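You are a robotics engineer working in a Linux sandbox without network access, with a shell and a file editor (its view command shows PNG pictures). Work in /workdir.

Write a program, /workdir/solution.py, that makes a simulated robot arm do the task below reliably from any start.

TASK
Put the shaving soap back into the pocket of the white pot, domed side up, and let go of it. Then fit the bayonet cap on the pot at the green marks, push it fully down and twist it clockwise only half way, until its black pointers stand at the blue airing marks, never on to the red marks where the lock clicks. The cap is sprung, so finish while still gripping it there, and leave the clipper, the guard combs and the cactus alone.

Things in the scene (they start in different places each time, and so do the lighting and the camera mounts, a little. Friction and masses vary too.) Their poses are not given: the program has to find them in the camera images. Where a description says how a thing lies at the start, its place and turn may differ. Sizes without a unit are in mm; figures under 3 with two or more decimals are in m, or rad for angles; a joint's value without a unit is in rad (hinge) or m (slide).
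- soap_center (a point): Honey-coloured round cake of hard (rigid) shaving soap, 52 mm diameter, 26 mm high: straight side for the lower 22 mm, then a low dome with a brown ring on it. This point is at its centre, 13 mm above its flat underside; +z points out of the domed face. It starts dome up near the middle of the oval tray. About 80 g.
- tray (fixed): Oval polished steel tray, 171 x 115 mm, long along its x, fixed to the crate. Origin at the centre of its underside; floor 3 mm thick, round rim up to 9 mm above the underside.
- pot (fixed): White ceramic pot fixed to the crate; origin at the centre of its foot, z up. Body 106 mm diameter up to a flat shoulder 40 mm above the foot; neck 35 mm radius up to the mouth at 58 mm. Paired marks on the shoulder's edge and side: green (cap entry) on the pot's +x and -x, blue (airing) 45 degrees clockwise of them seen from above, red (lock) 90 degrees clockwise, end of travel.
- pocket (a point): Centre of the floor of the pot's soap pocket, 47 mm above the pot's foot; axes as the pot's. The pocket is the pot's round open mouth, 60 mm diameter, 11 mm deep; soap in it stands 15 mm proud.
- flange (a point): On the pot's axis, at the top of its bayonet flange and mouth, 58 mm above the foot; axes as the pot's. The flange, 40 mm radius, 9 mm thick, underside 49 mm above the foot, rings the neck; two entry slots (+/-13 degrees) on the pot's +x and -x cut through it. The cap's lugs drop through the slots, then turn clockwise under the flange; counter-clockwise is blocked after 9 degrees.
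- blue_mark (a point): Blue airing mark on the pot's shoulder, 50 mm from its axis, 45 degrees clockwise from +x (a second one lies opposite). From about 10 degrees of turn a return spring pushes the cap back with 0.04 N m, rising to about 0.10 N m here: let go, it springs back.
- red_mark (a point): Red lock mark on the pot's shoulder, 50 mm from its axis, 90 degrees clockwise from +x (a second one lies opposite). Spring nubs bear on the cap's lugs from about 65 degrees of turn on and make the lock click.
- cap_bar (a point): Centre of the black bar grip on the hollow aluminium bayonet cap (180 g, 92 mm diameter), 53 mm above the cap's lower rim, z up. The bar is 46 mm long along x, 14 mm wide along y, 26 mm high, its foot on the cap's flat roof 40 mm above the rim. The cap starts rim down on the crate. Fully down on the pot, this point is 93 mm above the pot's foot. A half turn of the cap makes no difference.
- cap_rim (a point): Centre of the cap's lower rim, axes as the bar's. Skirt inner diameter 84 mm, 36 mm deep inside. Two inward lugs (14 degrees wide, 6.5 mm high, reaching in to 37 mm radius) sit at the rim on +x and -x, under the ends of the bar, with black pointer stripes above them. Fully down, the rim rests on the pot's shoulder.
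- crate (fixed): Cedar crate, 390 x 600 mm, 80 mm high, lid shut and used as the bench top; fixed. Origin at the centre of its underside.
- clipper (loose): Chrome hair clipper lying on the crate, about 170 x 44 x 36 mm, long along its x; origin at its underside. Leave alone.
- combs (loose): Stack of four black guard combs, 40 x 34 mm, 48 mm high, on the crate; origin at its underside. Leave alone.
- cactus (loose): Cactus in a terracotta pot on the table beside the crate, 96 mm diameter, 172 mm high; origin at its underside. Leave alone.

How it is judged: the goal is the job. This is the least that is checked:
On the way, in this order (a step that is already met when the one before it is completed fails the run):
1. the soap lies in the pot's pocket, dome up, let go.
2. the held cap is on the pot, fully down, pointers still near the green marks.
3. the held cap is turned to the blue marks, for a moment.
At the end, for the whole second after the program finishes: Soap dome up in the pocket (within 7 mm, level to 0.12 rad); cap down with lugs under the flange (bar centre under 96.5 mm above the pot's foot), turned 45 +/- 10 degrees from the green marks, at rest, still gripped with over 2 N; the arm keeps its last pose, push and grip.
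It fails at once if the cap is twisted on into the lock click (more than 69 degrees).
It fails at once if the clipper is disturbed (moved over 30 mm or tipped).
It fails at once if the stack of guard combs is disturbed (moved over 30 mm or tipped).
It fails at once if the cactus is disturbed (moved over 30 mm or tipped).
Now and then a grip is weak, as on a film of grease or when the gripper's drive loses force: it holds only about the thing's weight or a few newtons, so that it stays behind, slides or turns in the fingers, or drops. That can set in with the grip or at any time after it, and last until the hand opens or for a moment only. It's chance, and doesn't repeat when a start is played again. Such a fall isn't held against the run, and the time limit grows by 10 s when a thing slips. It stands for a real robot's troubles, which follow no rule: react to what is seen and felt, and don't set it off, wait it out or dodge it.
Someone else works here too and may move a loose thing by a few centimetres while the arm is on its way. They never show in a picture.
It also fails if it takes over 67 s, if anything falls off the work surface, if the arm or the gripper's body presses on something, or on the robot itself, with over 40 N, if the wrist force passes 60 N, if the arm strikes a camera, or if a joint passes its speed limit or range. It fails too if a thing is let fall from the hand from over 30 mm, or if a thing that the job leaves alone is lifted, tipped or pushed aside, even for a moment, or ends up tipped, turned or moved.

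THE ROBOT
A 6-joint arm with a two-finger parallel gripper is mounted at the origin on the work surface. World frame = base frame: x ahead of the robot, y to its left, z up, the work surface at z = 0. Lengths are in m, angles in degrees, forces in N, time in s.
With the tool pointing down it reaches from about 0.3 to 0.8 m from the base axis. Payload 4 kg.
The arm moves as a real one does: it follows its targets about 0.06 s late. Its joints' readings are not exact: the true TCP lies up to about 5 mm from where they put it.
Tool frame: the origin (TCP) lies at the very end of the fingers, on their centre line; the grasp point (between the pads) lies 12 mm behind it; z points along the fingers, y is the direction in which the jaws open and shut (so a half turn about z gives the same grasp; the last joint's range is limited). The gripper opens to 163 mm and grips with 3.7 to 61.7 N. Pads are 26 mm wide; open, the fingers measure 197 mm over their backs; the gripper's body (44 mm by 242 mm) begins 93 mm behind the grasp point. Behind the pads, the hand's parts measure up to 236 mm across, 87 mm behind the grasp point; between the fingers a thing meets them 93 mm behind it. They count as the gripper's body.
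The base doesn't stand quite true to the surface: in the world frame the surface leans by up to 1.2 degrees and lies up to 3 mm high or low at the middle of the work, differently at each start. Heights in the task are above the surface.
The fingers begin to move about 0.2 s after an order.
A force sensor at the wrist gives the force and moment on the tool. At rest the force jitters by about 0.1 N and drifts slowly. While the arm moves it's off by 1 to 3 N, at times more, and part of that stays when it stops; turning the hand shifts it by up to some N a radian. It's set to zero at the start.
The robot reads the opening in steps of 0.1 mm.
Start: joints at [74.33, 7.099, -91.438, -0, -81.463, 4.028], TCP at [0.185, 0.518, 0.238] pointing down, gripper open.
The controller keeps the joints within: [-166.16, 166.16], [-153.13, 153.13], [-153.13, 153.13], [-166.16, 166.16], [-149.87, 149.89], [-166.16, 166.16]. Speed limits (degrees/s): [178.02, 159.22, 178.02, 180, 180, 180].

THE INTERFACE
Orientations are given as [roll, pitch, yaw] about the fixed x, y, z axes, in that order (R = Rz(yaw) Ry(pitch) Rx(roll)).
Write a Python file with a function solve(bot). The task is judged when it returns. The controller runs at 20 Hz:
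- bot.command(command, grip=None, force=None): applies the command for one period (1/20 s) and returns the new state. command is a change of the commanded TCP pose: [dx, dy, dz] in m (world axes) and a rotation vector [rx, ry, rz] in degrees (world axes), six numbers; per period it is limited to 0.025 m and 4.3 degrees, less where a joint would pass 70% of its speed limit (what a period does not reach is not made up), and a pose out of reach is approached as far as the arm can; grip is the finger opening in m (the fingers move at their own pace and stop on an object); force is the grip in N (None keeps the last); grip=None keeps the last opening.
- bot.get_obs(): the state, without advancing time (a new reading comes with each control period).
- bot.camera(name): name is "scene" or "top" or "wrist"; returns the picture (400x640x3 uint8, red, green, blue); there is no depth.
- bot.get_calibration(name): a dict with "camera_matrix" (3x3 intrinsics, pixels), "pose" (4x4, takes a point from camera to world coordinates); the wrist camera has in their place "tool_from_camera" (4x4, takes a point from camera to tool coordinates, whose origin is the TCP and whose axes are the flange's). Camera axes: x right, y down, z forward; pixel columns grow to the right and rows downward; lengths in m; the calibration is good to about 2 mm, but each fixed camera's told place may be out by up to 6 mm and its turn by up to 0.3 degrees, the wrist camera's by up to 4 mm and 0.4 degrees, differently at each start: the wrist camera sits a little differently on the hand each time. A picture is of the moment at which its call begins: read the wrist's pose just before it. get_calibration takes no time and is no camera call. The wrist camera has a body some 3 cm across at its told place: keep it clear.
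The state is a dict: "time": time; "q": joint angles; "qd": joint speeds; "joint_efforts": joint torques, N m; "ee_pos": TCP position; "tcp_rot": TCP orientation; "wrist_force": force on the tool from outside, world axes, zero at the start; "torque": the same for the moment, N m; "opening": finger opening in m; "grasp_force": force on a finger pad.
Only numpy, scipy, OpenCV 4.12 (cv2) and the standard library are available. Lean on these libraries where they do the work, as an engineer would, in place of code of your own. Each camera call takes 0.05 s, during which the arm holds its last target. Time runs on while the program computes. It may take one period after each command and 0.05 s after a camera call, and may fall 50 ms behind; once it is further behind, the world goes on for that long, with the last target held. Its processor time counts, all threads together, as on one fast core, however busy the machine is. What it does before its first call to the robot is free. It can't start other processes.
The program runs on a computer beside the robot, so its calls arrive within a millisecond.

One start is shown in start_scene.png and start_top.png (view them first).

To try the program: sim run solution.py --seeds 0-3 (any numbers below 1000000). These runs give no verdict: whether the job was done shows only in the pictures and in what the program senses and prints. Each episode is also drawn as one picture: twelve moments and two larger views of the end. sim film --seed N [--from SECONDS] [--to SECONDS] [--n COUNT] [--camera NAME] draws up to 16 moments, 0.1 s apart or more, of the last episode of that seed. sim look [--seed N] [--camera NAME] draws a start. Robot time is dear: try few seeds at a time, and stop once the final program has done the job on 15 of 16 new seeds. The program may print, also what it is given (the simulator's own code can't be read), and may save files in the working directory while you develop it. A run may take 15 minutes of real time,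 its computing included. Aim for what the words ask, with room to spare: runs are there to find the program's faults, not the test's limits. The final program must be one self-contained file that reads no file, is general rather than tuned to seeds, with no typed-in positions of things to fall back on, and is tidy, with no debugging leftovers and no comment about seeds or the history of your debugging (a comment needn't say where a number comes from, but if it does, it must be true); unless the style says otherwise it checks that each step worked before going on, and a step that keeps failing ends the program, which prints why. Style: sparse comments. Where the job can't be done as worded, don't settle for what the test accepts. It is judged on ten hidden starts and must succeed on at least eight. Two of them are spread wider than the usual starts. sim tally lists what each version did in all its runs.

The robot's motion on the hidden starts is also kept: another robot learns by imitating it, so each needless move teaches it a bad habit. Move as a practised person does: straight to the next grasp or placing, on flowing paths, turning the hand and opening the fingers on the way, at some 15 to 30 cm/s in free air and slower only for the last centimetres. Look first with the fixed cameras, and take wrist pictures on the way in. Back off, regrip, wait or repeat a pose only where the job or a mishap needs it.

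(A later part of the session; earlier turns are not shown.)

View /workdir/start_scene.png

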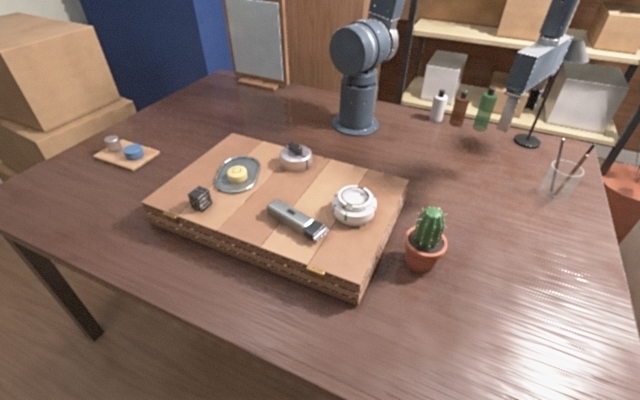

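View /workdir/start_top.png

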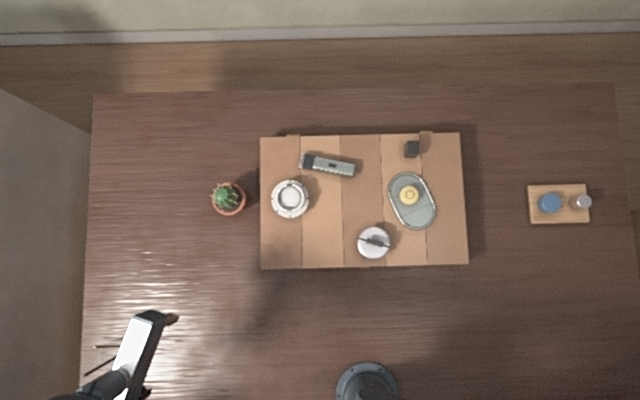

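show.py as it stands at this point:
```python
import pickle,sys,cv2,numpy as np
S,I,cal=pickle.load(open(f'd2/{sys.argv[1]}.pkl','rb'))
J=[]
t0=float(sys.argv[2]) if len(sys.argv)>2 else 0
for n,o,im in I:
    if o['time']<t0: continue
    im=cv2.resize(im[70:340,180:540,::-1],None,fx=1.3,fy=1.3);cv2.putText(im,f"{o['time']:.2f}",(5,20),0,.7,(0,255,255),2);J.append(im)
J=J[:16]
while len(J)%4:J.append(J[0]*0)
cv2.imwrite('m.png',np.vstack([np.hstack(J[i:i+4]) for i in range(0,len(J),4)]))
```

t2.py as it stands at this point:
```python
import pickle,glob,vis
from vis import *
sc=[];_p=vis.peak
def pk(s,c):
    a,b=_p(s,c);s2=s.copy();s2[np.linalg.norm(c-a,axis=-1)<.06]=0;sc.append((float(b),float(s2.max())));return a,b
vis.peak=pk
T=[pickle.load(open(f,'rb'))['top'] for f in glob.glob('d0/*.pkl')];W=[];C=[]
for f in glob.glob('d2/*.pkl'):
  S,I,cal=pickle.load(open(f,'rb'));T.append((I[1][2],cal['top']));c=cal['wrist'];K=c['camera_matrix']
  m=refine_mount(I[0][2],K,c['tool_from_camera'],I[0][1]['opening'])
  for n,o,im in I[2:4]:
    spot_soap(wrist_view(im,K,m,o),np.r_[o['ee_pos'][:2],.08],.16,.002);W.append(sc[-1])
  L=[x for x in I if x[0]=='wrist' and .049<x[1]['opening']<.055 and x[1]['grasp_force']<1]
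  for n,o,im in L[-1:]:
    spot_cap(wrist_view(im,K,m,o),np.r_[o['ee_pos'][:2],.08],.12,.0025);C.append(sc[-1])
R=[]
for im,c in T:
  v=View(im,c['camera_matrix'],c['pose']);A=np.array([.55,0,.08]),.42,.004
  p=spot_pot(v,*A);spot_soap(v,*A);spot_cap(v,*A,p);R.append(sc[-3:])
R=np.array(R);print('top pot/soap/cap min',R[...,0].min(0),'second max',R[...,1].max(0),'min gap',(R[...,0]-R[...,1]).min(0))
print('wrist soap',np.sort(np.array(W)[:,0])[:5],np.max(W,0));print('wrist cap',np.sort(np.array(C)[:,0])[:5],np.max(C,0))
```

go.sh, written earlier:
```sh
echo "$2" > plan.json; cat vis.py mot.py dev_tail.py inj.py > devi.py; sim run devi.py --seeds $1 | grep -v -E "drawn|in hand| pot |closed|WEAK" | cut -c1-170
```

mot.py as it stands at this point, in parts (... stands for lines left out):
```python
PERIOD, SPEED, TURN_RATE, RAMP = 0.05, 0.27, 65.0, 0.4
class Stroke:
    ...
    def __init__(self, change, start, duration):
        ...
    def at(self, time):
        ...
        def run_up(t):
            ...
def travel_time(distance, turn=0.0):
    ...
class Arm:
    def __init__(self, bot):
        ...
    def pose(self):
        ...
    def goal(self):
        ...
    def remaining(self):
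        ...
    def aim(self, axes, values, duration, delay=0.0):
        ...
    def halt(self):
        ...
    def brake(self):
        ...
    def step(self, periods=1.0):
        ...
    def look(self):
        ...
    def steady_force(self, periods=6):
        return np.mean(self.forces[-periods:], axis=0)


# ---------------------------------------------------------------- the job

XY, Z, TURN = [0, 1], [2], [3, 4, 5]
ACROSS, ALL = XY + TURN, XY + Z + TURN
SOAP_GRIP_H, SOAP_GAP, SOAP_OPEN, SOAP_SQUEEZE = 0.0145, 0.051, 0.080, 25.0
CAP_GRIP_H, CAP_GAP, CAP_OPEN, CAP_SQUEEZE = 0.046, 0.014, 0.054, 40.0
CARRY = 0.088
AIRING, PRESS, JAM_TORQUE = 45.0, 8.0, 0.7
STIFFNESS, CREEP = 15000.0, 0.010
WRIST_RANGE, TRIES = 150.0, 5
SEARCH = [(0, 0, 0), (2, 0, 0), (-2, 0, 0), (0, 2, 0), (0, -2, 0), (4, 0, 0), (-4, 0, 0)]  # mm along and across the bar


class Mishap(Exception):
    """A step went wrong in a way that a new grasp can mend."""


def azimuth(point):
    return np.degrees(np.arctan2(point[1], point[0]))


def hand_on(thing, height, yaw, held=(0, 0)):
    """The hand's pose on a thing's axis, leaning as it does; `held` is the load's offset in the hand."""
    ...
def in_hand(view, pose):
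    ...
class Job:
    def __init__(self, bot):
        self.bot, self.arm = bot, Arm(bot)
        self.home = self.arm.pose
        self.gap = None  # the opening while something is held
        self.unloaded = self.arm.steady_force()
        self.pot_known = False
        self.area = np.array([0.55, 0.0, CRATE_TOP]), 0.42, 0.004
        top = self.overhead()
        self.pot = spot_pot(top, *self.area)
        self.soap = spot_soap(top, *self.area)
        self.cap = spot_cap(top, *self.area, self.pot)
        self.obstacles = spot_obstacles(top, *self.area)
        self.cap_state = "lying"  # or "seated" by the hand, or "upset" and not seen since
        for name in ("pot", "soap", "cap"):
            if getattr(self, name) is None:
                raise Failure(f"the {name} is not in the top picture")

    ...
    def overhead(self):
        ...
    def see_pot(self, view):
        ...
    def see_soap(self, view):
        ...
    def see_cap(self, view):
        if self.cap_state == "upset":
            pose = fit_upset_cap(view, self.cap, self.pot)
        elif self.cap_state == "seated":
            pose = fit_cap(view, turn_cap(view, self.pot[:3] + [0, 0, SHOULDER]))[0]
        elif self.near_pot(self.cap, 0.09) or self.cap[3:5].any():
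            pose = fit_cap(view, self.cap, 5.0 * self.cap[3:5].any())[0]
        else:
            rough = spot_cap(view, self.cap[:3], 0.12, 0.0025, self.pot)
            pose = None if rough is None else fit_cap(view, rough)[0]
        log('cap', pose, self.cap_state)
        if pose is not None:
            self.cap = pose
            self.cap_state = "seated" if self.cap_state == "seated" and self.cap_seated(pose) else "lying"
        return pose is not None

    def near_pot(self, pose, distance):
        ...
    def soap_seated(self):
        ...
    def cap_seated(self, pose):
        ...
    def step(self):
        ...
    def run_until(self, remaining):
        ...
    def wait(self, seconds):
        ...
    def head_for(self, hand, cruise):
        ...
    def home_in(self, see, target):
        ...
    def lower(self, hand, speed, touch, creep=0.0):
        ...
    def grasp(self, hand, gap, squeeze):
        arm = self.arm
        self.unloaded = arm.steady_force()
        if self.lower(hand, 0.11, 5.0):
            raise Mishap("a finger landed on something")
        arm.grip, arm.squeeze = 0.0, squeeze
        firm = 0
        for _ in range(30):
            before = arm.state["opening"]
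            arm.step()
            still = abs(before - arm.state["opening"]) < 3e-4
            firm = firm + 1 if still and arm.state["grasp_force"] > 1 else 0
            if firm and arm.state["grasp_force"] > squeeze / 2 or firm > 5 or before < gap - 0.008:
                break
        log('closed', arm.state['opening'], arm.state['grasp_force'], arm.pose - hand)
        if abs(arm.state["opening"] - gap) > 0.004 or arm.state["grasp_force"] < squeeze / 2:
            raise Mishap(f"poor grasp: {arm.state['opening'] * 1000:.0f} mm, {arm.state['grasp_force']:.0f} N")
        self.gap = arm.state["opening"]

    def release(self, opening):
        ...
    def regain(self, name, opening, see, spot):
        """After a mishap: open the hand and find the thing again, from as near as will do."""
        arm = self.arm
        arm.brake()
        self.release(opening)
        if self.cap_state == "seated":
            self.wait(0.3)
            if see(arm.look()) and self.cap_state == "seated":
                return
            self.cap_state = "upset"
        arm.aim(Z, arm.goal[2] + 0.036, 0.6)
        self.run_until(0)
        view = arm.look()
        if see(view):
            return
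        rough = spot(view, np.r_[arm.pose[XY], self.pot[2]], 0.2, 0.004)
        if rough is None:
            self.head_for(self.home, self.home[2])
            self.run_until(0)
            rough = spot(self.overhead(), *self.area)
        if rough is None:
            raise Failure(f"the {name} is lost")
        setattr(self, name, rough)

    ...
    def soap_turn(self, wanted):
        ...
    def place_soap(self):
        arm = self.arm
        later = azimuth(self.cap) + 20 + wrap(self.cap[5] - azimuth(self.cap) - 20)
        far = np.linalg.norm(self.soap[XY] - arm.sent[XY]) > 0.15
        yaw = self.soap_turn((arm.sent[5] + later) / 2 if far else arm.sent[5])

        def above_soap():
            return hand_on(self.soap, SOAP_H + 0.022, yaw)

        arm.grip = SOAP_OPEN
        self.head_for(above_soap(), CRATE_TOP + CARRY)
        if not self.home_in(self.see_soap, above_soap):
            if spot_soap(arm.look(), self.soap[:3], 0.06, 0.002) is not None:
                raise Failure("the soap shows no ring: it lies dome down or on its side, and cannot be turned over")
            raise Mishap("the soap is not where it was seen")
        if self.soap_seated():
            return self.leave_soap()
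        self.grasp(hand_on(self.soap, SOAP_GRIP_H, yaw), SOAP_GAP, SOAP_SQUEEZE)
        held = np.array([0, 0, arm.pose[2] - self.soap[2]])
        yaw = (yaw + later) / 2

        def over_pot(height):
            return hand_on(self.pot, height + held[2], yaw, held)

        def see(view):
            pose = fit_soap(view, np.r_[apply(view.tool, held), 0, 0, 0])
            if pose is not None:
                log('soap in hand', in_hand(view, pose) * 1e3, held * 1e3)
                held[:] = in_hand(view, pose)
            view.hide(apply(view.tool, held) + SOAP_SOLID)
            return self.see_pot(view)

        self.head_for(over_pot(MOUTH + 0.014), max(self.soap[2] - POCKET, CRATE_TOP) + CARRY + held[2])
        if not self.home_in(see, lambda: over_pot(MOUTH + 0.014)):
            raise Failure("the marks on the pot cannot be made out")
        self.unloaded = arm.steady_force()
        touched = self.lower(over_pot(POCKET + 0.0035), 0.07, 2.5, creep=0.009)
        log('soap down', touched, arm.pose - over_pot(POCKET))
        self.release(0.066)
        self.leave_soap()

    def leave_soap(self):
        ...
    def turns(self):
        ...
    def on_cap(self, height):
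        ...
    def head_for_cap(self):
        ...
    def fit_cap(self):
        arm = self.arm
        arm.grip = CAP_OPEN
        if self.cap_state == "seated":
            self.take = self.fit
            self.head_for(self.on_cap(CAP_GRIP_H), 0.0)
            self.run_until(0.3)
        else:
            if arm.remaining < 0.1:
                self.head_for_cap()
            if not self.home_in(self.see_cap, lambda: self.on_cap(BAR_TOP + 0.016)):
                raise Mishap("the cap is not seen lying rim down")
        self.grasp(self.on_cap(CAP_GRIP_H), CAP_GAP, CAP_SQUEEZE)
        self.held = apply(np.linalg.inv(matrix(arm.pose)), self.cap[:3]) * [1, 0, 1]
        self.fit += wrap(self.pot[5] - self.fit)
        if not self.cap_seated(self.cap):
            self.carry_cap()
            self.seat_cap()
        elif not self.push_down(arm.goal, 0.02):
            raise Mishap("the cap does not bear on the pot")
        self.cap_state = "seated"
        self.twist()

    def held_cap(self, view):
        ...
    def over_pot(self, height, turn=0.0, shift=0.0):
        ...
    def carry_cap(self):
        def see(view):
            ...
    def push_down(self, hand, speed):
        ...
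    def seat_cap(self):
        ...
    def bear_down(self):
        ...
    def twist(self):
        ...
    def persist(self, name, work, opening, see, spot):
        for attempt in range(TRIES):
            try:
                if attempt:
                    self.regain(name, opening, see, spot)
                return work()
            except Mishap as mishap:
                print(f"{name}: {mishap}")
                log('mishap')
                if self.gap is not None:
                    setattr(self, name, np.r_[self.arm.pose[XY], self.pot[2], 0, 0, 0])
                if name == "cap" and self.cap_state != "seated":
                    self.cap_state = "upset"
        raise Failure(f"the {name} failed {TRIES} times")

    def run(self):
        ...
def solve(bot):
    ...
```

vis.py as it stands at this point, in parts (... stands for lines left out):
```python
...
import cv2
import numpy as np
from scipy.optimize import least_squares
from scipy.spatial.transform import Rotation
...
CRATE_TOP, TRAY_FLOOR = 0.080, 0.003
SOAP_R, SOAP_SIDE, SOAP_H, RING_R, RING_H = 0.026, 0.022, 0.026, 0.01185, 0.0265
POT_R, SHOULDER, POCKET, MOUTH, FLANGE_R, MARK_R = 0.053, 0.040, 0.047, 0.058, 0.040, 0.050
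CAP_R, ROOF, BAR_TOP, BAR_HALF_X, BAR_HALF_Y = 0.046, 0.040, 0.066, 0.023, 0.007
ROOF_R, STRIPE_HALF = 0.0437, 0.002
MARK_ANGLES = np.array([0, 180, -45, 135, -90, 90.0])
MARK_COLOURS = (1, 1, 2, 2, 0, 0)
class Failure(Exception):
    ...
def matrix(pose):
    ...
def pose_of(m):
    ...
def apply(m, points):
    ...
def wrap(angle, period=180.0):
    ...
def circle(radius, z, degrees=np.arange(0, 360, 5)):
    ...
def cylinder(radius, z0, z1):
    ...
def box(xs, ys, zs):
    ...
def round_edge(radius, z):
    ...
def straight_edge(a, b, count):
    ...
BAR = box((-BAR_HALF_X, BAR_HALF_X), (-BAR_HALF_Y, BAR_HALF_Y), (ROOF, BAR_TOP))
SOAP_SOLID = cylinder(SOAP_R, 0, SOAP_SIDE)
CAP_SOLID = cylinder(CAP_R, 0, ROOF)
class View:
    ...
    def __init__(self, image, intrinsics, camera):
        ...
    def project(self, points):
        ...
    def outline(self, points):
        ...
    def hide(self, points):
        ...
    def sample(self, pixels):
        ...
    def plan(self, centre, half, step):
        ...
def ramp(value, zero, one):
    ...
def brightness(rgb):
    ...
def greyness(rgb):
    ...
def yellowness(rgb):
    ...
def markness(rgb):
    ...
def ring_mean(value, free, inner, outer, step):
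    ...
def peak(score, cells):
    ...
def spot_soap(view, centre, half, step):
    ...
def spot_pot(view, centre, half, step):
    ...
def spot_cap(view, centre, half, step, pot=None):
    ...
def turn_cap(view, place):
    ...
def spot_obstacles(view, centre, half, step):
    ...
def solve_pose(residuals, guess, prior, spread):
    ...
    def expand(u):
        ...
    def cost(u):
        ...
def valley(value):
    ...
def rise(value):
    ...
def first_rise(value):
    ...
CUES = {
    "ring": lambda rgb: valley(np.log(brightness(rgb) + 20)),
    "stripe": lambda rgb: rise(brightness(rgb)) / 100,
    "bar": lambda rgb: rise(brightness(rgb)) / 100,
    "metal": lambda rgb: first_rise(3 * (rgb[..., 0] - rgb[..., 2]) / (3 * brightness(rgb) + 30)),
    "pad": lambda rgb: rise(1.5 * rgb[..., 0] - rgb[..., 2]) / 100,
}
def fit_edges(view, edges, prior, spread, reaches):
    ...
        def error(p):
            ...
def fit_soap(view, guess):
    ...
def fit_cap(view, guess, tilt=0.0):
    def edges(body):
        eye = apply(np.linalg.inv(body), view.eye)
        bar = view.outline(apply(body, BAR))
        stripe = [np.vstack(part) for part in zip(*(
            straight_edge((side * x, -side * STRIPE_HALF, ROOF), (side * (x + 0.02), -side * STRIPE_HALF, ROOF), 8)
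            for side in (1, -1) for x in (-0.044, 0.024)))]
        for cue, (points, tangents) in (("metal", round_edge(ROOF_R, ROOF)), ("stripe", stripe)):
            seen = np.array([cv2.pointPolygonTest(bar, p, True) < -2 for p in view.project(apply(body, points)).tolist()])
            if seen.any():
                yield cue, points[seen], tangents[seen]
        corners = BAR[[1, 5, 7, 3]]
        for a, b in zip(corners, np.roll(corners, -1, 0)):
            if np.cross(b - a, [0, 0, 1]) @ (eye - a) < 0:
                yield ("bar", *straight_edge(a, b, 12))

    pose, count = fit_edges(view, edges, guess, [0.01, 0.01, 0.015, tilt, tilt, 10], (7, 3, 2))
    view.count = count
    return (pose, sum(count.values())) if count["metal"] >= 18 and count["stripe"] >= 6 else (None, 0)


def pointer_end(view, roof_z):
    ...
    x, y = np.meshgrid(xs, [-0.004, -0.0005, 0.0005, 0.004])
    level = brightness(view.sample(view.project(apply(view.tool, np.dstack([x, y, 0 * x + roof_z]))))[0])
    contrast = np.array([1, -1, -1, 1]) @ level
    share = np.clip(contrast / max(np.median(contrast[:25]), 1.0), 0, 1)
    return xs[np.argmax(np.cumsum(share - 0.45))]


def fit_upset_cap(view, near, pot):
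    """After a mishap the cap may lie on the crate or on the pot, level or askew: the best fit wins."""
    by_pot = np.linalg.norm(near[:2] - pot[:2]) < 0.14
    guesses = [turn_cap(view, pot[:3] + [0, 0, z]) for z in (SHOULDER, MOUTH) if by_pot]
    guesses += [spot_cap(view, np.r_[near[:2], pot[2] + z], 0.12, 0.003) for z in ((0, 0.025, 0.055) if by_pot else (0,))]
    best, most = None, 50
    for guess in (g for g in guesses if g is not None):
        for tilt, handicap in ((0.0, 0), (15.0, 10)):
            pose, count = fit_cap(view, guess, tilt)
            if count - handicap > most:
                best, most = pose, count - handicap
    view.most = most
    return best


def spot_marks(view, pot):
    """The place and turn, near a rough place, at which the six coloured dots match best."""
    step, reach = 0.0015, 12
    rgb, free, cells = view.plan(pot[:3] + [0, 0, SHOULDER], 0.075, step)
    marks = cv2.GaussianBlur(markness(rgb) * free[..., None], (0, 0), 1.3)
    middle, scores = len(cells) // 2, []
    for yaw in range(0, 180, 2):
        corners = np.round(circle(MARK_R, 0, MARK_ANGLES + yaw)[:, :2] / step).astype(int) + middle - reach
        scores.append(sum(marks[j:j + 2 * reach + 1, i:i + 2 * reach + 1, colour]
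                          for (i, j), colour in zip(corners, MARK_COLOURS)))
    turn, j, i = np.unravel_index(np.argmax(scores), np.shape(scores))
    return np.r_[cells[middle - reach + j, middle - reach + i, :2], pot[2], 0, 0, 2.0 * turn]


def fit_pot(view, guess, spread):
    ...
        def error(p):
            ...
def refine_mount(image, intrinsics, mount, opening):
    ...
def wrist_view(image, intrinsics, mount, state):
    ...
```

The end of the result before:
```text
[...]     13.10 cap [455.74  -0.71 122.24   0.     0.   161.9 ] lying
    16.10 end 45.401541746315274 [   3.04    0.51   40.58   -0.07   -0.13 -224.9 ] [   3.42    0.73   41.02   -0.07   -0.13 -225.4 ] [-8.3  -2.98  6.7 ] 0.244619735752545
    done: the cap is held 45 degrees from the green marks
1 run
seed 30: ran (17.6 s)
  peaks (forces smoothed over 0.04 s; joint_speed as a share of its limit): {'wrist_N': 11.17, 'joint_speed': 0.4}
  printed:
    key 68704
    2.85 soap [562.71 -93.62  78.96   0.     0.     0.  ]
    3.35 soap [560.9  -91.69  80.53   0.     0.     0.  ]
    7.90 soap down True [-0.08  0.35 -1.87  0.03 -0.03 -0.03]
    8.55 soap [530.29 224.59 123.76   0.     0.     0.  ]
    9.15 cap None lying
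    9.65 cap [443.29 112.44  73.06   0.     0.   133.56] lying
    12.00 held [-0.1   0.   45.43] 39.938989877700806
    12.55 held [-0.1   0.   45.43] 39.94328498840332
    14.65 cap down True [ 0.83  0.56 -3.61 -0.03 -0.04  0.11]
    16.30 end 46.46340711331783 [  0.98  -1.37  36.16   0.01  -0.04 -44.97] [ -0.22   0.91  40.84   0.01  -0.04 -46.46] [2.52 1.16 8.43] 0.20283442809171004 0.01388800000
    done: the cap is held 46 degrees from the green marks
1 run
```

```bash
cd /workdir; python3 show.py 63392 15; cp d2/63392.pkl keep_63392.pkl; cp pics/$(ls -t pics | grep _28.png | head -1) f.png
```

View /workdir/m.png

View /workdir/f.png

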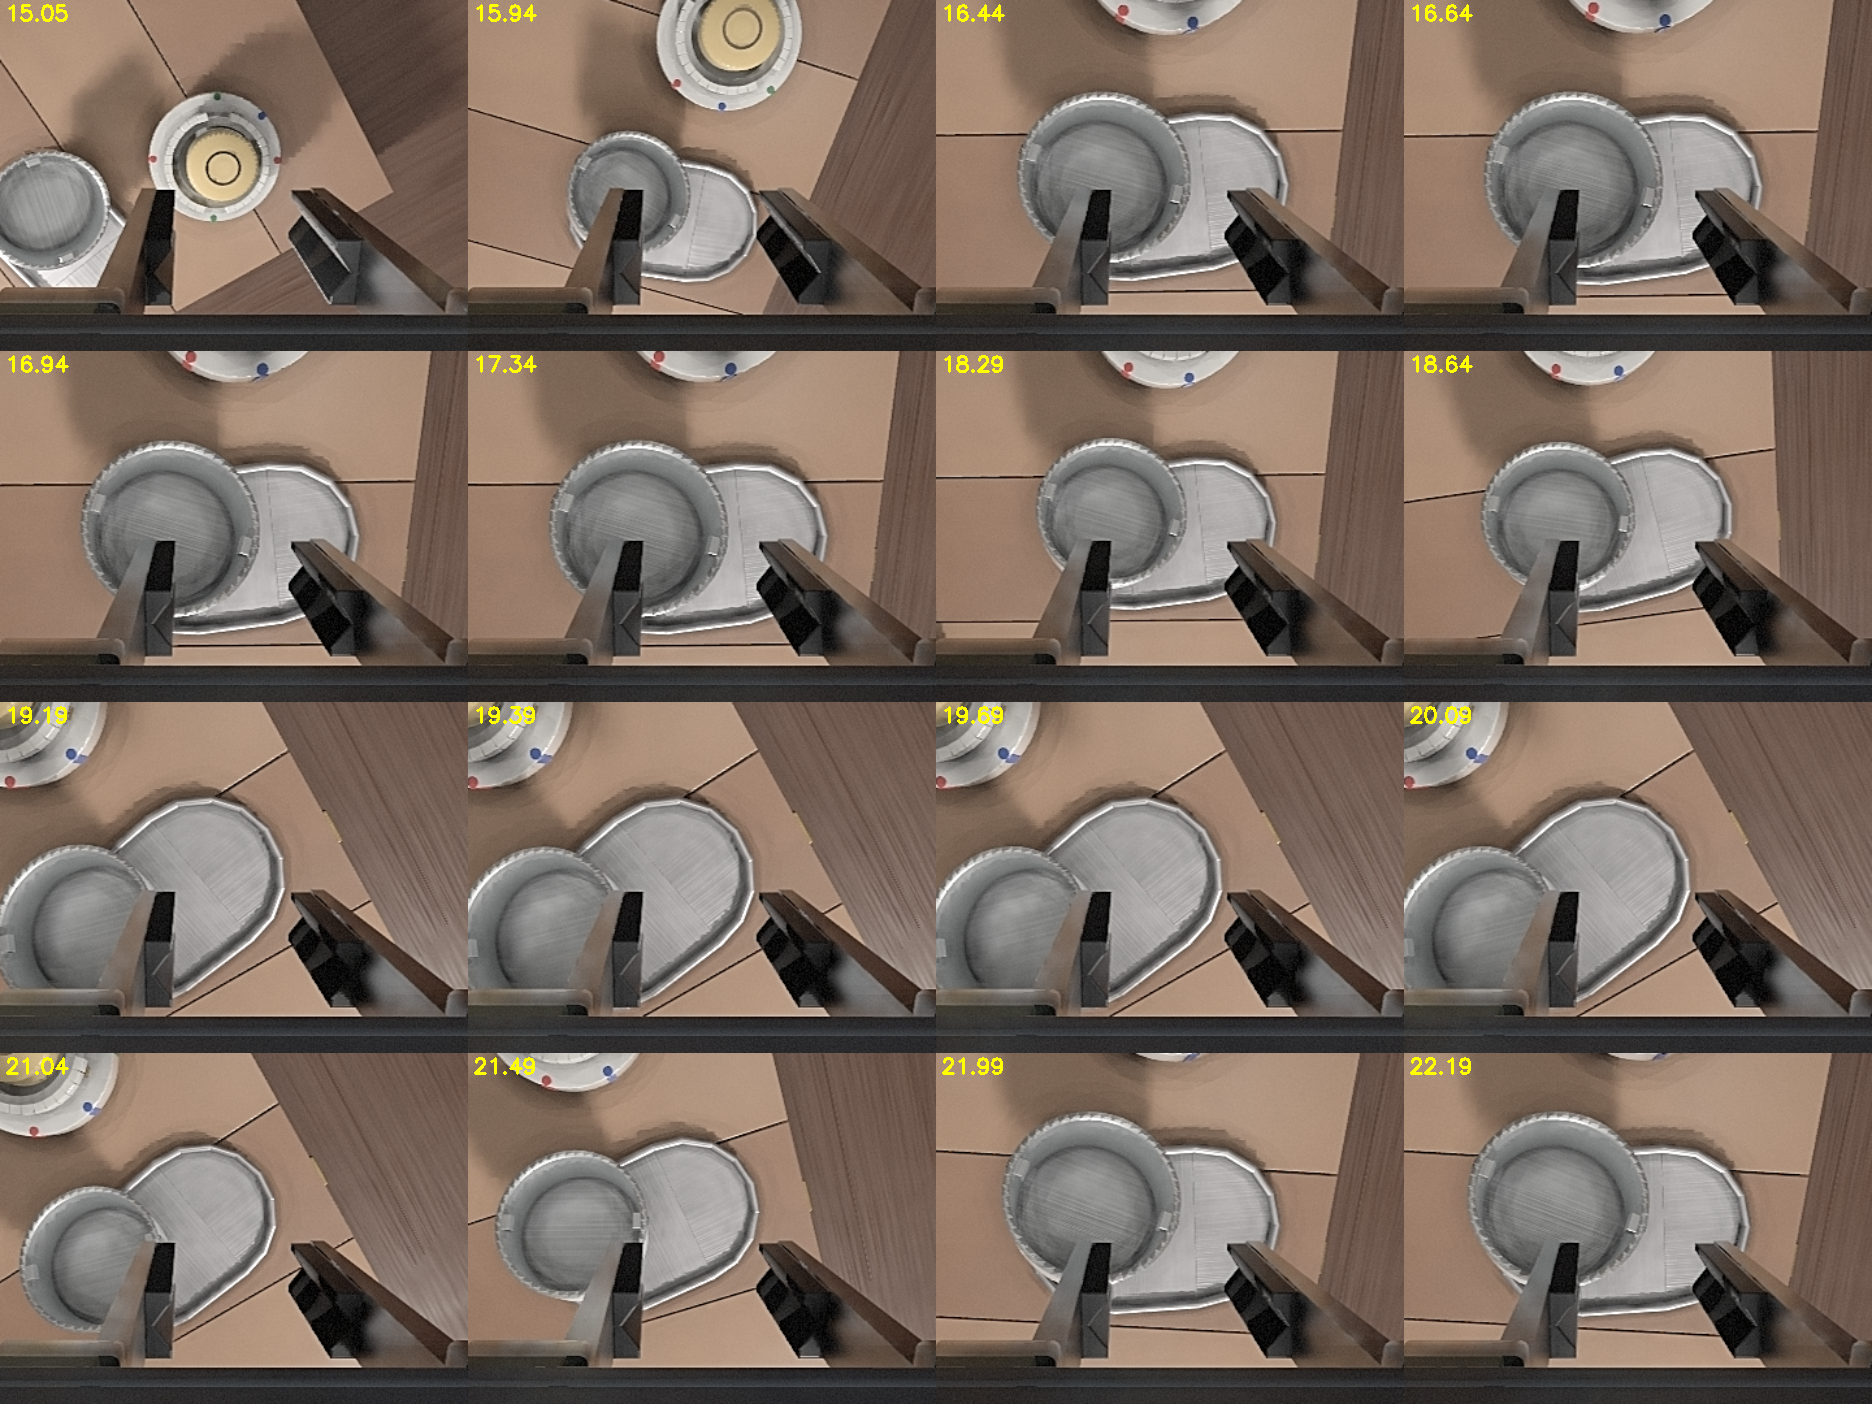

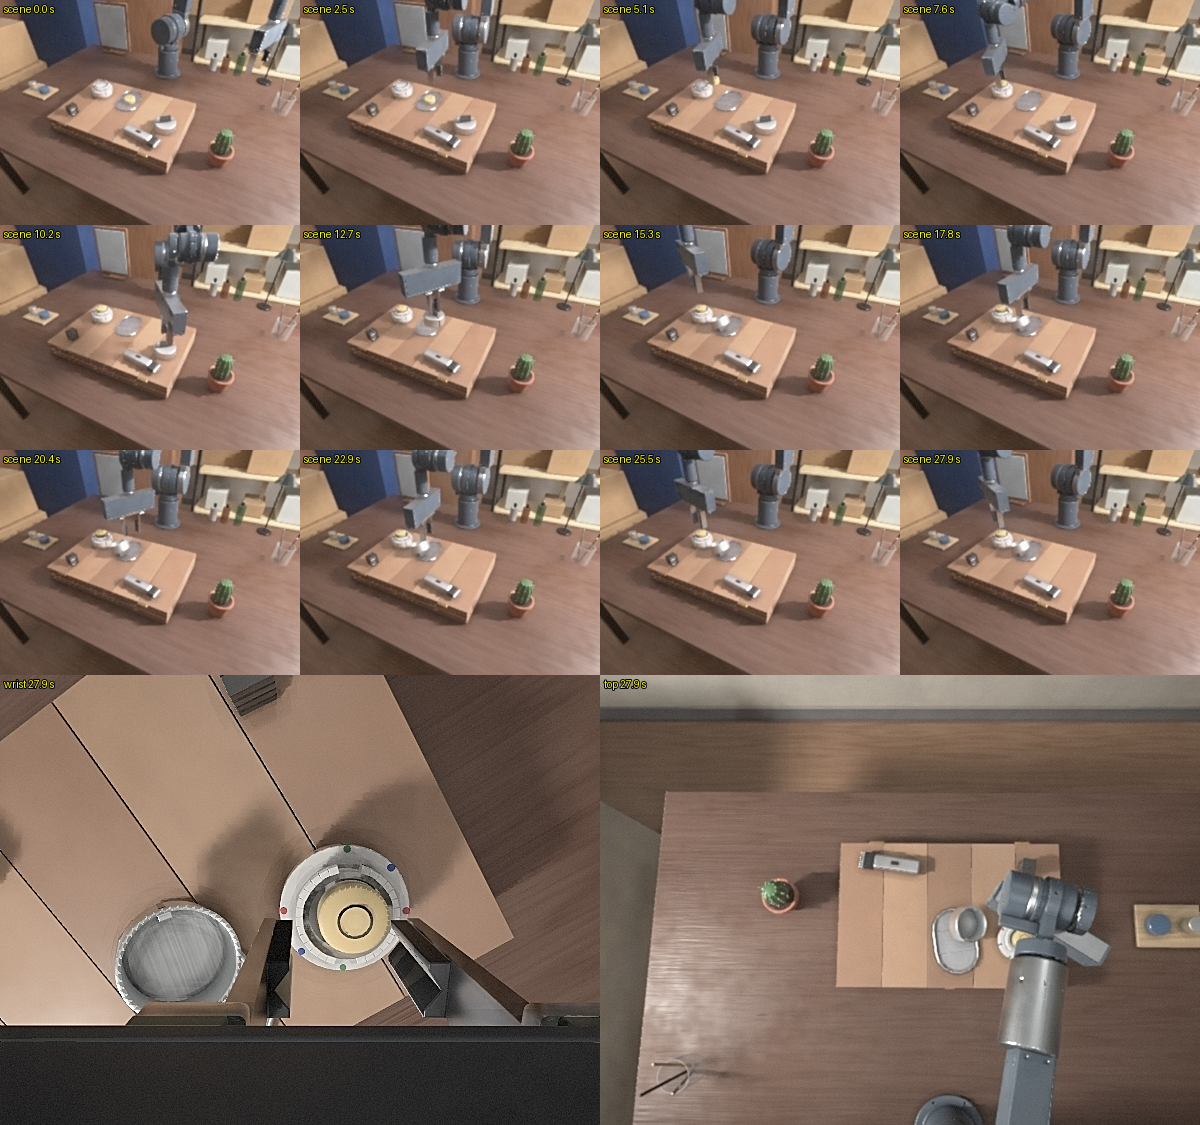

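```bash
cd /workdir; python3 - <<'E'
m=open('mot.py').read()
a=m.index("            if spot_soap(arm.look(), self.soap[:3], 0.06");b=m.index("        if self.soap_seated():\n            return self.leave")
m=m[:a]+'''            raise Unseen("it is not seen lying dome up")
'''+m[b:]
m=m.replace('Mishap("the cap is not seen lying rim down")','Unseen("it is not seen lying rim down")')
m=m.replace('''def azimuth(''','''class Unseen(Mishap):
    """The thing was not found the right way up."""


def azimuth(''')
m=m.replace('''        for attempt in range(TRIES):
''','''        unseen = 0
        for attempt in range(TRIES):
''').replace('''                log('mishap')
''','''                log('mishap')
                unseen = unseen + 1 if isinstance(mishap, Unseen) else 0
                if unseen == 2:
                    raise Failure(f"the {name} is hidden or has tipped over, and cannot be righted") from None
''').replace("= 0.046, 0.014, 0.054","= 0.047, 0.014, 0.054").replace("0.0145, 0.051","0.014, 0.051")
open('mot.py','w').write(m)
s=open('vis.py').read()
s=s.replace("best, most = None, 50","best, most = None, 54")
open('vis.py','w').write(s)
E
bash go.sh 28 '[["cap","d",0.255]]'; python3 show.py 63392 14; cp d2/63392.pkl keep_tray.pkl
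```

View /workdir/m.png

```text
seed 28: ran (19.8 s)
  peaks (forces smoothed over 0.04 s; joint_speed as a share of its limit): {'wrist_N': 11.19, 'joint_speed': 0.37}
  printed:
    key 63392
    2.40 soap [500.29  -1.3   82.38   0.     0.     0.  ]
    2.95 soap [500.16  -2.94  81.84   0.     0.     0.  ]
    7.00 soap down True [-0.17 -0.23 -2.03 -0.03 -0.11 -0.  ]
    7.65 soap [ 496.12 -170.51  125.77    0.      0.      0.  ]
    9.25 cap [595.83 227.99  88.17   0.     0.   127.72] lying
    9.75 cap [596.22 230.37  88.78   0.     0.   128.48] lying
    12.55 INJECT cap d 0.255 251
    cap: it slipped out of the fingers
    13.10 mishap
    14.30 cap None upset
    14.60 cap None upset
    15.15 cap None upset
    15.35 cap None upset
    15.65 cap None upset
    16.05 cap None upset
    cap: it is not seen lying rim down
    16.05 mishap
    17.00 cap [529.84 -22.67  90.22  -4.86   0.62  -1.16] upset
    17.10 cap [529.28 -22.44  90.1   -4.45   1.21  -1.19] lying
    17.60 cap None lying
    17.80 cap None lying
    18.10 cap None lying
    18.50 cap None lying
    cap: it is not seen lying rim down
    18.50 mishap
    stopped: the cap is hidden or has tipped over, and cannot be righted
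1 run
```

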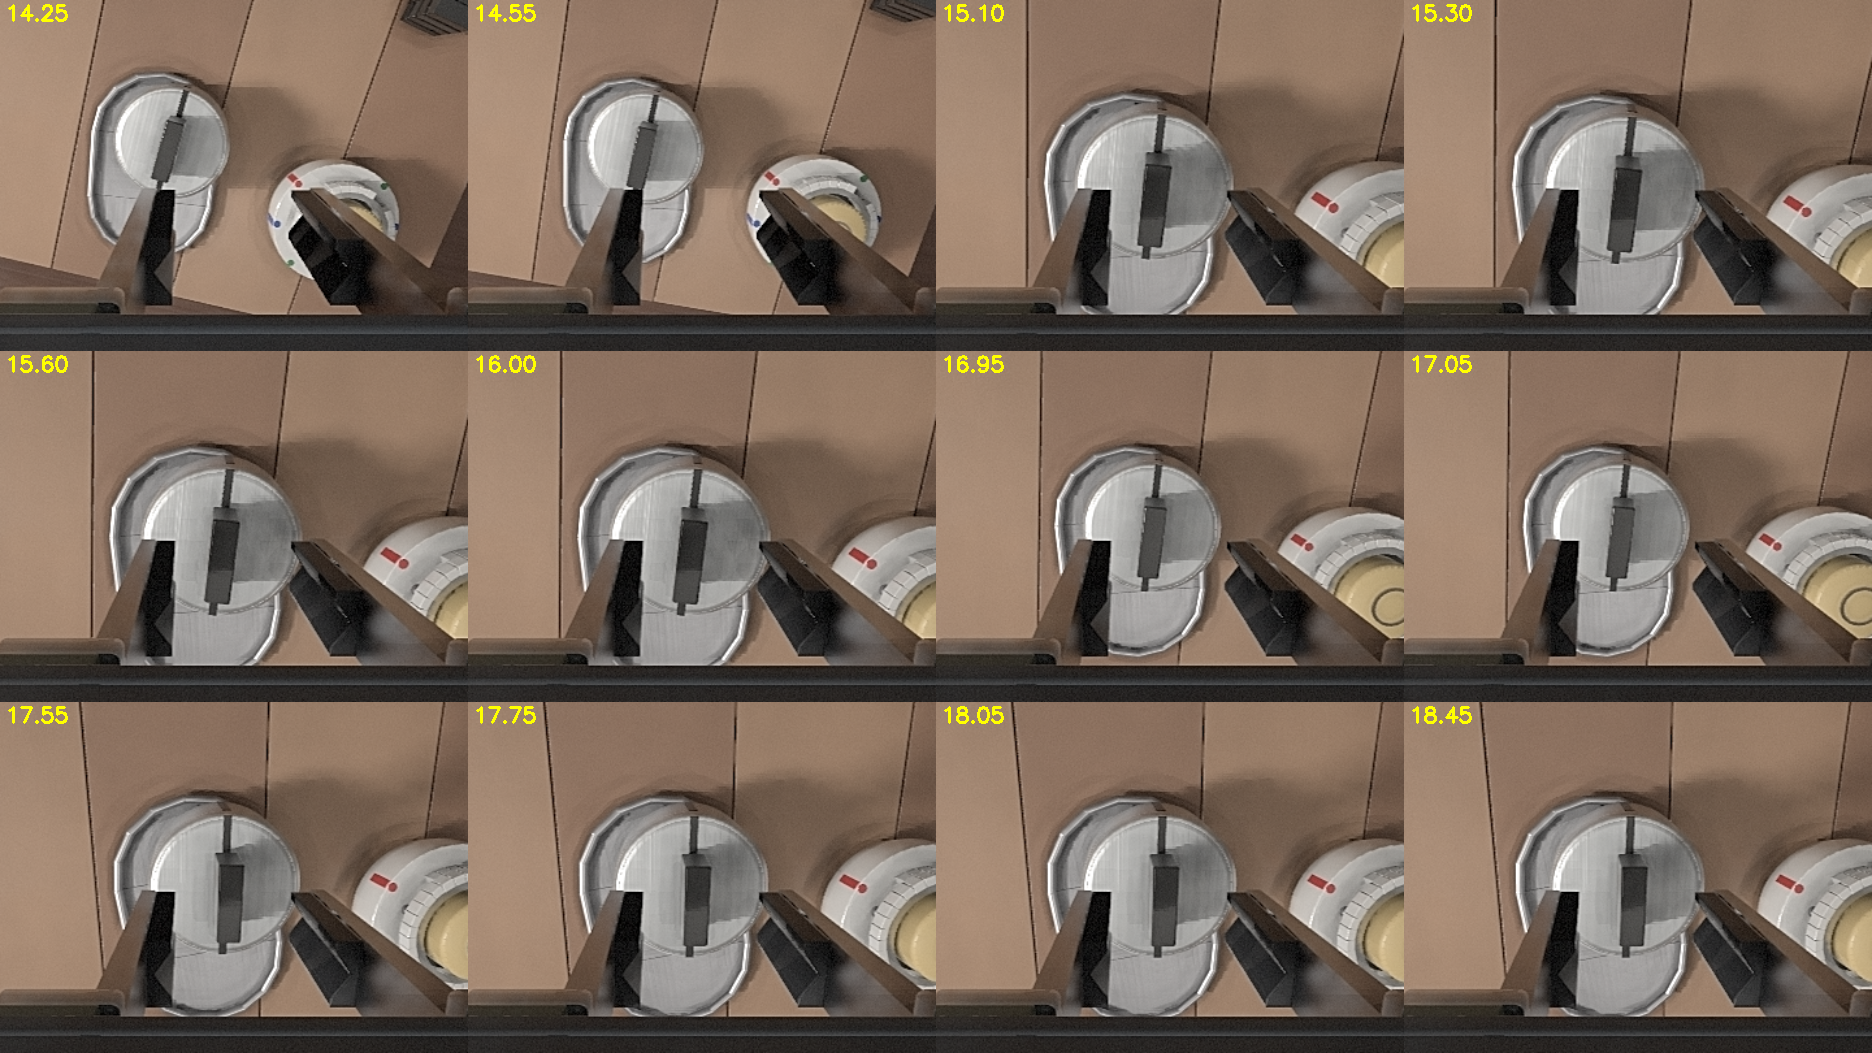

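```bash
cd /workdir; cp vis.py vis_old.py; python3 - <<'E'
s=open('vis.py').read()
s=s.replace('''        for cue, (points, tangents) in (("metal", round_edge(ROOF_R, ROOF)), ("stripe", stripe)):''','''        tips = [np.vstack(part) for part in zip(*(
            straight_edge((side * ROOF_R, -side * STRIPE_HALF, ROOF), (side * ROOF_R, side * STRIPE_HALF, ROOF), 4)
            for side in (1, -1)))]
        for cue, (points, tangents) in (("metal", round_edge(ROOF_R, ROOF)), ("stripe", stripe), ("stripe", tips)):''')
s=s.replace('''    return (pose, sum(count.values())) if count["metal"] >= 18 and count["stripe"] >= 6 else (None, 0)''','''    good = count["metal"] >= 18 and count["stripe"] >= 6 or count["stripe"] >= 16 and count["bar"] >= 12
    return (pose, count["metal"] / 2 + count["stripe"] + count["bar"]) if good else (None, 0)''')
s=s.replace("best, most = None, 54","best, most = None, 36").replace("(15.0, 10)","(15.0, 6)")
open('vis.py','w').write(s)
E
cat > t2.py <<'E'
import pickle,glob,vis_old
from vis import *
np.set_printoptions(precision=1,suppress=True,linewidth=160)
S_=np.array([1e3,1e3,1e3,1,1,1])
def load(f):
  S,I,cal=pickle.load(open(f,'rb'));c=cal['wrist'];K=c['camera_matrix']
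  m=refine_mount(I[0][2],K,c['tool_from_camera'],I[0][1]['opening'])
  return [(o,wrist_view(im,K,m,o)) for n,o,im in I if n=='wrist']
for f,pot,t0,t1 in(('keep_tray.pkl',[.496,-.1705,.080],14,30),('keep_63392.pkl',[.496,-.1705,.080],15,30),('keep_8704.pkl',[.559,-.0633,.0818],15,19)):
  print(f)
  for o,v in load(f):
    if t0<o['time']<t1:
      p=fit_upset_cap(v,o['ee_pos'],np.r_[pot,0,0,0])
      if p is not None or 'tray' in f: print(round(o['time'],2),None if p is None else p*S_,v.most,v.count if hasattr(v,'count') else '')
D=[]
for f in glob.glob('d2/*.pkl'):
  L=load(f);g=[i for i,(o,v) in enumerate(L) if .012<o['opening']<.016]
  if not g: continue
  r=[]
  for o,v in L[g[0]-2:g[0]]:
    q=spot_cap(v,np.r_[o['ee_pos'][:2],.08],.12,.0025)
    if q is None: break
    a,n=fit_cap(v,q);b=vis_old.fit_cap(v,q)[0]
    if a is None or b is None: break
    r.append([a[2],b[2],n/1e3])
  if len(r)==2: D.append(np.ravel(r)*1e3)
D=np.array(D);print(len(D),'new-old',(D[:,3]-D[:,4]).mean(),(D[:,3]-D[:,4]).std(),'far-near new',(D[:,0]-D[:,3]).mean(),(D[:,0]-D[:,3]).std(),'old',(D[:,1]-D[:,4]).mean(),(D[:,1]-D[:,4]).std(),D[:,5].min())
E
python3 t2.py
```

```text
keep_tray.pkl
14.25 [530.2 -18.3 103.1   0.    0.   -1.7] 45.0 {'ring': 0, 'stripe': 7, 'bar': 4, 'metal': 29, 'pad': 0}
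14.55 [537.  -24.1  92.4   5.7   9.2 181.3] 43.5 {'ring': 0, 'stripe': 12, 'bar': 5, 'metal': 8, 'pad': 0}
15.1 [533.4 -20.9 101.2   4.8   3.7 178.4] 42.0 {'ring': 0, 'stripe': 20, 'bar': 22, 'metal': 12, 'pad': 0}
15.3 [530.2 -23.   86.    4.5   1.4 179.1] 60.0 {'ring': 0, 'stripe': 28, 'bar': 32, 'metal': 12, 'pad': 0}
15.6 [530.4 -23.4  86.3  -5.2  -1.5  -1. ] 47.0 {'ring': 0, 'stripe': 28, 'bar': 20, 'metal': 10, 'pad': 0}
16.0 [530.5 -23.7  86.7  -5.5  -1.4  -0.8] 46.5 {'ring': 0, 'stripe': 28, 'bar': 20, 'metal': 9, 'pad': 0}
16.95 [530.9 -23.5  87.3  -5.   -1.6  -0.4] 61.0 {'ring': 0, 'stripe': 27, 'bar': 30, 'metal': 20, 'pad': 0}
17.05 [530.9 -23.8  87.3  -5.2  -1.6  -0.1] 60.5 {'ring': 0, 'stripe': 26, 'bar': 29, 'metal': 23, 'pad': 0}
17.55 [530.6 -24.5  86.5   6.1   1.6 179.3] 49.0 {'ring': 0, 'stripe': 27, 'bar': 20, 'metal': 16, 'pad': 0}
17.75 [534.8 -25.6  85.4  -6.8  -7.    1. ] 44.5 {'ring': 0, 'stripe': 20, 'bar': 21, 'metal': 19, 'pad': 0}
18.05 [533.3 -25.7  85.4  -6.9  -5.2   0.8] 44.5 {'ring': 0, 'stripe': 20, 'bar': 21, 'metal': 19, 'pad': 0}
18.45 [530.4 -25.1  86.6  -6.6  -1.5  -0.2] 48.0 {'ring': 0, 'stripe': 24, 'bar': 21, 'metal': 18, 'pad': 0}
keep_63392.pkl
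15.05 [ 500.6 -171.4  112.9    0.     0.   139.2] 42.5 {'ring': 0, 'stripe': 4, 'bar': 6, 'metal': 28, 'pad': 0}
15.94 [ 507.  -163.8  133.3   -2.5   -2.4   59.3] 48.0 {'ring': 0, 'stripe': 7, 'bar': 10, 'metal': 32, 'pad': 0}
25.86 [ 512.9 -172.1  126.7   -1.4    1.7  149. ] 40.0 {'ring': 0, 'stripe': 9, 'bar': 11, 'metal': 52, 'pad': 0}
26.56 [ 512.7 -172.4  126.7   -0.8    1.7  148.9] 42.0 {'ring': 0, 'stripe': 10, 'bar': 13, 'metal': 50, 'pad': 0}
keep_8704.pkl
15.7 [558.4 -62.8 121.1  -1.   -2.3 147.8] 58.0 {'ring': 0, 'stripe': 24, 'bar': 21, 'metal': 18, 'pad': 0}
16.5 [559.6 -64.4 122.4   0.    0.  147.7] 73.5 {'ring': 0, 'stripe': 23, 'bar': 21, 'metal': 34, 'pad': 0}
17.05 [559.7 -64.1 121.9   0.    0.  147.5] 60.5 {'ring': 0, 'stripe': 10, 'bar': 20, 'metal': 32, 'pad': 0}
17.5 [559.7 -64.1 121.5   0.    0.  147.5] 60.0 {'ring': 0, 'stripe': 27, 'bar': 21, 'metal': 14, 'pad': 0}
18.05 [560.7 -64.3 122.    0.    0.  146.9] 61.0 {'ring': 0, 'stripe': 16, 'bar': 10, 'metal': 12, 'pad': 0}
18.7 [557.5 -63.9 120.6   0.9  -2.1 147.6] 60.5 {'ring': 0, 'stripe': 11, 'bar': 17, 'metal': 33, 'pad': 0}
28 new-old -0.10130636956845152 1.060084578323181 far-near new 2.165082318106041 2.368655041201799 old 2.1496750021074424 2.5734812426303577 55.5
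```

```bash
cd /workdir; python3 - <<'E'
s=open('vis.py').read()
a=s.index("def fit_upset_cap");b=s.index("def spot_marks")
s=s[:a]+'''def shows_bar(view, cap):
    bar, roof = (brightness(view.sample(view.project(apply(matrix(cap), points))[None])[0])
                 for points in (straight_edge((-BAR_HALF_X, 0, BAR_TOP), (BAR_HALF_X, 0, BAR_TOP), 9)[0],
                                circle(0.036, ROOF)))
    return np.median(bar) < 0.8 * np.percentile(roof, 70)


def fit_upset_cap(view, last, pot):
    """After a mishap the cap may lie on the crate, the tray or the pot, level or askew: the best fit wins."""
    by_pot = np.linalg.norm(last[:2] - pot[:2]) < 0.12
    guesses = [last] + [turn_cap(view, pot[:3] + [0, 0, z]) for z in (SHOULDER, MOUTH) if by_pot]
    guesses += [spot_cap(view, np.r_[last[:2], pot[2] + z], 0.12, 0.003) for z in ((0, 0.04) if by_pot else (0,))]
    best, most = None, 38
    for guess in (g for g in guesses if g is not None):
        level, askew = fit_cap(view, guess * [1, 1, 1, 0, 0, 1]), fit_cap(view, guess, tilt=15.0)
        leans = askew[1] > level[1] + 4 and np.hypot(*askew[0][3:5]) > 3.5
        pose, score = askew if leans else level
        if score > most and shows_bar(view, pose):
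            best, most = pose, score
    view.most = most
    return best


'''+s[b:]
open('vis.py','w').write(s)
m=open('mot.py').read()
a=m.index("        elif self.near_pot(self.cap, 0.09)");b=m.index("        else:\n            rough = spot_cap")
m=m[:a]+m[b:]
m=m.replace('''            self.cap_state = "seated" if self.cap_state == "seated" and self.cap_seated(pose) else "lying"
''','')
m=m.replace('''            self.cap = pose
        return''','''            self.cap = pose * [1, 1, 1, 0, 0, 1] if self.cap_seated(pose) else pose
        return''')
m=m.replace('''if see(arm.look()) and self.cap_state == "seated":''','''if see(arm.look()) and self.cap_seated(self.cap):''')
m=m.replace('# or "seated" by the hand, or "upset" and not seen since','# then "seated" on the pot, or "upset" by a mishap')
m=m.replace('''        if self.lower(hand, 0.11, 5.0):
            raise Mishap("a finger landed on something")
''','''        if self.lower(hand, 0.11, 5.0):
            if arm.pose[2] > hand[2] + 0.005:
                raise Mishap("a finger landed on something")
            arm.aim(Z, arm.goal[2] + 0.003, 0.2)
''')
open('mot.py','w').write(m)
t=open('t2.py').read()
t=t[:t.index("D=[]")].replace("  print(f)\n","  print(f);last=None\n").replace("p=fit_upset_cap(v,o['ee_pos'],np.r_[pot,0,0,0])","p=fit_upset_cap(v,np.r_[o['ee_pos'][:2],.08,0,0,0] if last is None else last,np.r_[pot,0,0,0]);last=last if p is None else p").replace(",v.count if hasattr(v,'count') else ''","")
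open('t2.py','w').write(t)
E
python3 t2.py; bash go.sh 28 '[["cap","d",0.255]]';bash go.sh 31 '[["cap","d",0.1]]'
```

```text
keep_tray.pkl
14.25 [530.2 -18.3 103.1   0.    0.   -1.7] 45.0
14.55 [537.9 -23.8  93.4  -5.5 -10.2   1.1] 50.5
15.1 [530.4 -23.1  86.3  -4.5  -1.5  -0.8] 66.5
15.3 [530.3 -23.4  86.4  -5.1  -1.4  -0.9] 55.0
15.6 [530.4 -23.4  86.3  -5.2  -1.6  -1. ] 53.0
16.0 [530.4 -23.6  86.5  -5.3  -1.4  -0.9] 53.0
16.95 [531.  -23.6  87.3  -5.1  -1.6  -0.4] 67.5
17.05 [530.9 -23.8  87.3  -5.2  -1.6  -0.2] 67.5
17.55 [530.6 -24.5  86.5   6.1   1.7 179.3] 55.0
17.75 [530.7 -24.5  87.    6.1   1.7 179.3] 56.0
18.05 [530.5 -24.5  86.9   6.1   1.4 179.2] 55.5
18.45 [530.5 -24.2  86.8   5.8   1.5 179.1] 56.0
keep_63392.pkl
keep_8704.pkl
15.7 [559.4 -64.5 122.2   0.    0.  147.5] 56.0
16.5 [559.6 -64.4 122.4   0.    0.  147.7] 73.5
17.05 [559.7 -64.1 121.9   0.    0.  147.5] 60.5
17.5 [559.7 -64.1 121.5   0.    0.  147.5] 60.0
18.05 [560.7 -64.3 122.    0.    0.  146.9] 61.0
18.7 [559.4 -64.  121.1   0.    0.  147.5] 59.5
seed 28: ran (22.75 s)
  peaks (forces smoothed over 0.04 s; joint_speed as a share of its limit): {'wrist_N': 12.71, 'joint_speed': 0.37}
  printed:
    key 63392
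    2.40 soap [500.29  -1.3   82.38   0.     0.     0.  ]
    2.95 soap [500.16  -2.94  81.84   0.     0.     0.  ]
    7.00 soap down True [-0.17 -0.23 -2.03 -0.03 -0.11 -0.  ]
    7.65 soap [ 496.12 -170.51  125.77    0.      0.      0.  ]
    9.25 cap [596.5  228.31  87.     0.     0.   128.38] lying
    9.75 cap [596.33 230.36  88.94   0.     0.   128.89] lying
    12.55 INJECT cap d 0.255 251
    cap: it slipped out of the fingers
    13.10 mishap
    14.30 cap [526.41 -13.21 103.58   6.42   8.3    0.9 ] upset
    14.55 cap [527.44 -18.83  99.56  -2.4    6.52   0.28] upset
    15.05 cap [533.17 -23.38  86.22  -6.32  -2.51   1.76] upset
    15.40 cap [533.12 -21.9   87.11  -5.41  -2.37  -0.07] upset
    17.70 held [-1.1   0.   47.34] 39.79241967201233
    18.20 held [-1.1   0.   47.34] 39.79366958141327
    19.80 cap down True [ 0.45  0.2  -0.91  0.03 -0.14  0.06]
    21.45 end 45.2405271903296 [   0.13    0.92   39.12   -0.03   -0.   -224.76] [   0.9     0.81   39.49   -0.03   -0.   -225.24] [-4.42 -0.17 13.06] 0.1849797612195842 
    done: the cap is held 45 degrees from the green marks
1 run
seed 31: ran (25.98 s, 0.53 s of it while the program computed)
  peaks (forces smoothed over 0.04 s; joint_speed as a share of its limit): {'wrist_N': 12.48, 'joint_speed': 0.5}; upsets: ['cap was moved 18 mm at 2.9 s']
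  printed:
    key 73440
    2.55 soap [599.19  45.42  81.59   0.     0.     0.  ]
    3.05 soap [599.04  44.79  81.11   0.     0.     0.  ]
    7.05 soap down True [ 0.11 -0.35 -0.98 -0.01 -0.05  0.02]
    7.70 soap [502.25 209.97 124.31   0.     0.     0.  ]
    9.25 cap [ 558.82 -164.85   77.56    0.      0.     60.82] lying
    9.75 cap [ 558.85 -165.58   77.52    0.      0.     61.58] lying
    12.75 INJECT cap d 0.1 88
    12.90 held [-0.3   0.   46.34] 39.95732367038727
    13.40 held [-0.3   0.   46.34] 0.0
    cap: it slipped out of the fingers
    13.45 mishap
    14.72 cap None upset
    19.68 cap None upset
    20.18 cap None upset
    20.38 cap None upset
    20.68 cap None upset
    21.07 cap None upset
    cap: it is not seen lying rim down
    21.07 mishap
    22.02 cap None upset
    22.87 cap None upset
    23.49 cap None upset
    23.74 cap None upset
    24.15 cap None upset
    24.68 cap None upset
    cap: it is not seen lying rim down
    24.68 mishap
    stopped: the cap is hidden or has tipped over, and cannot be righted
1 run
```

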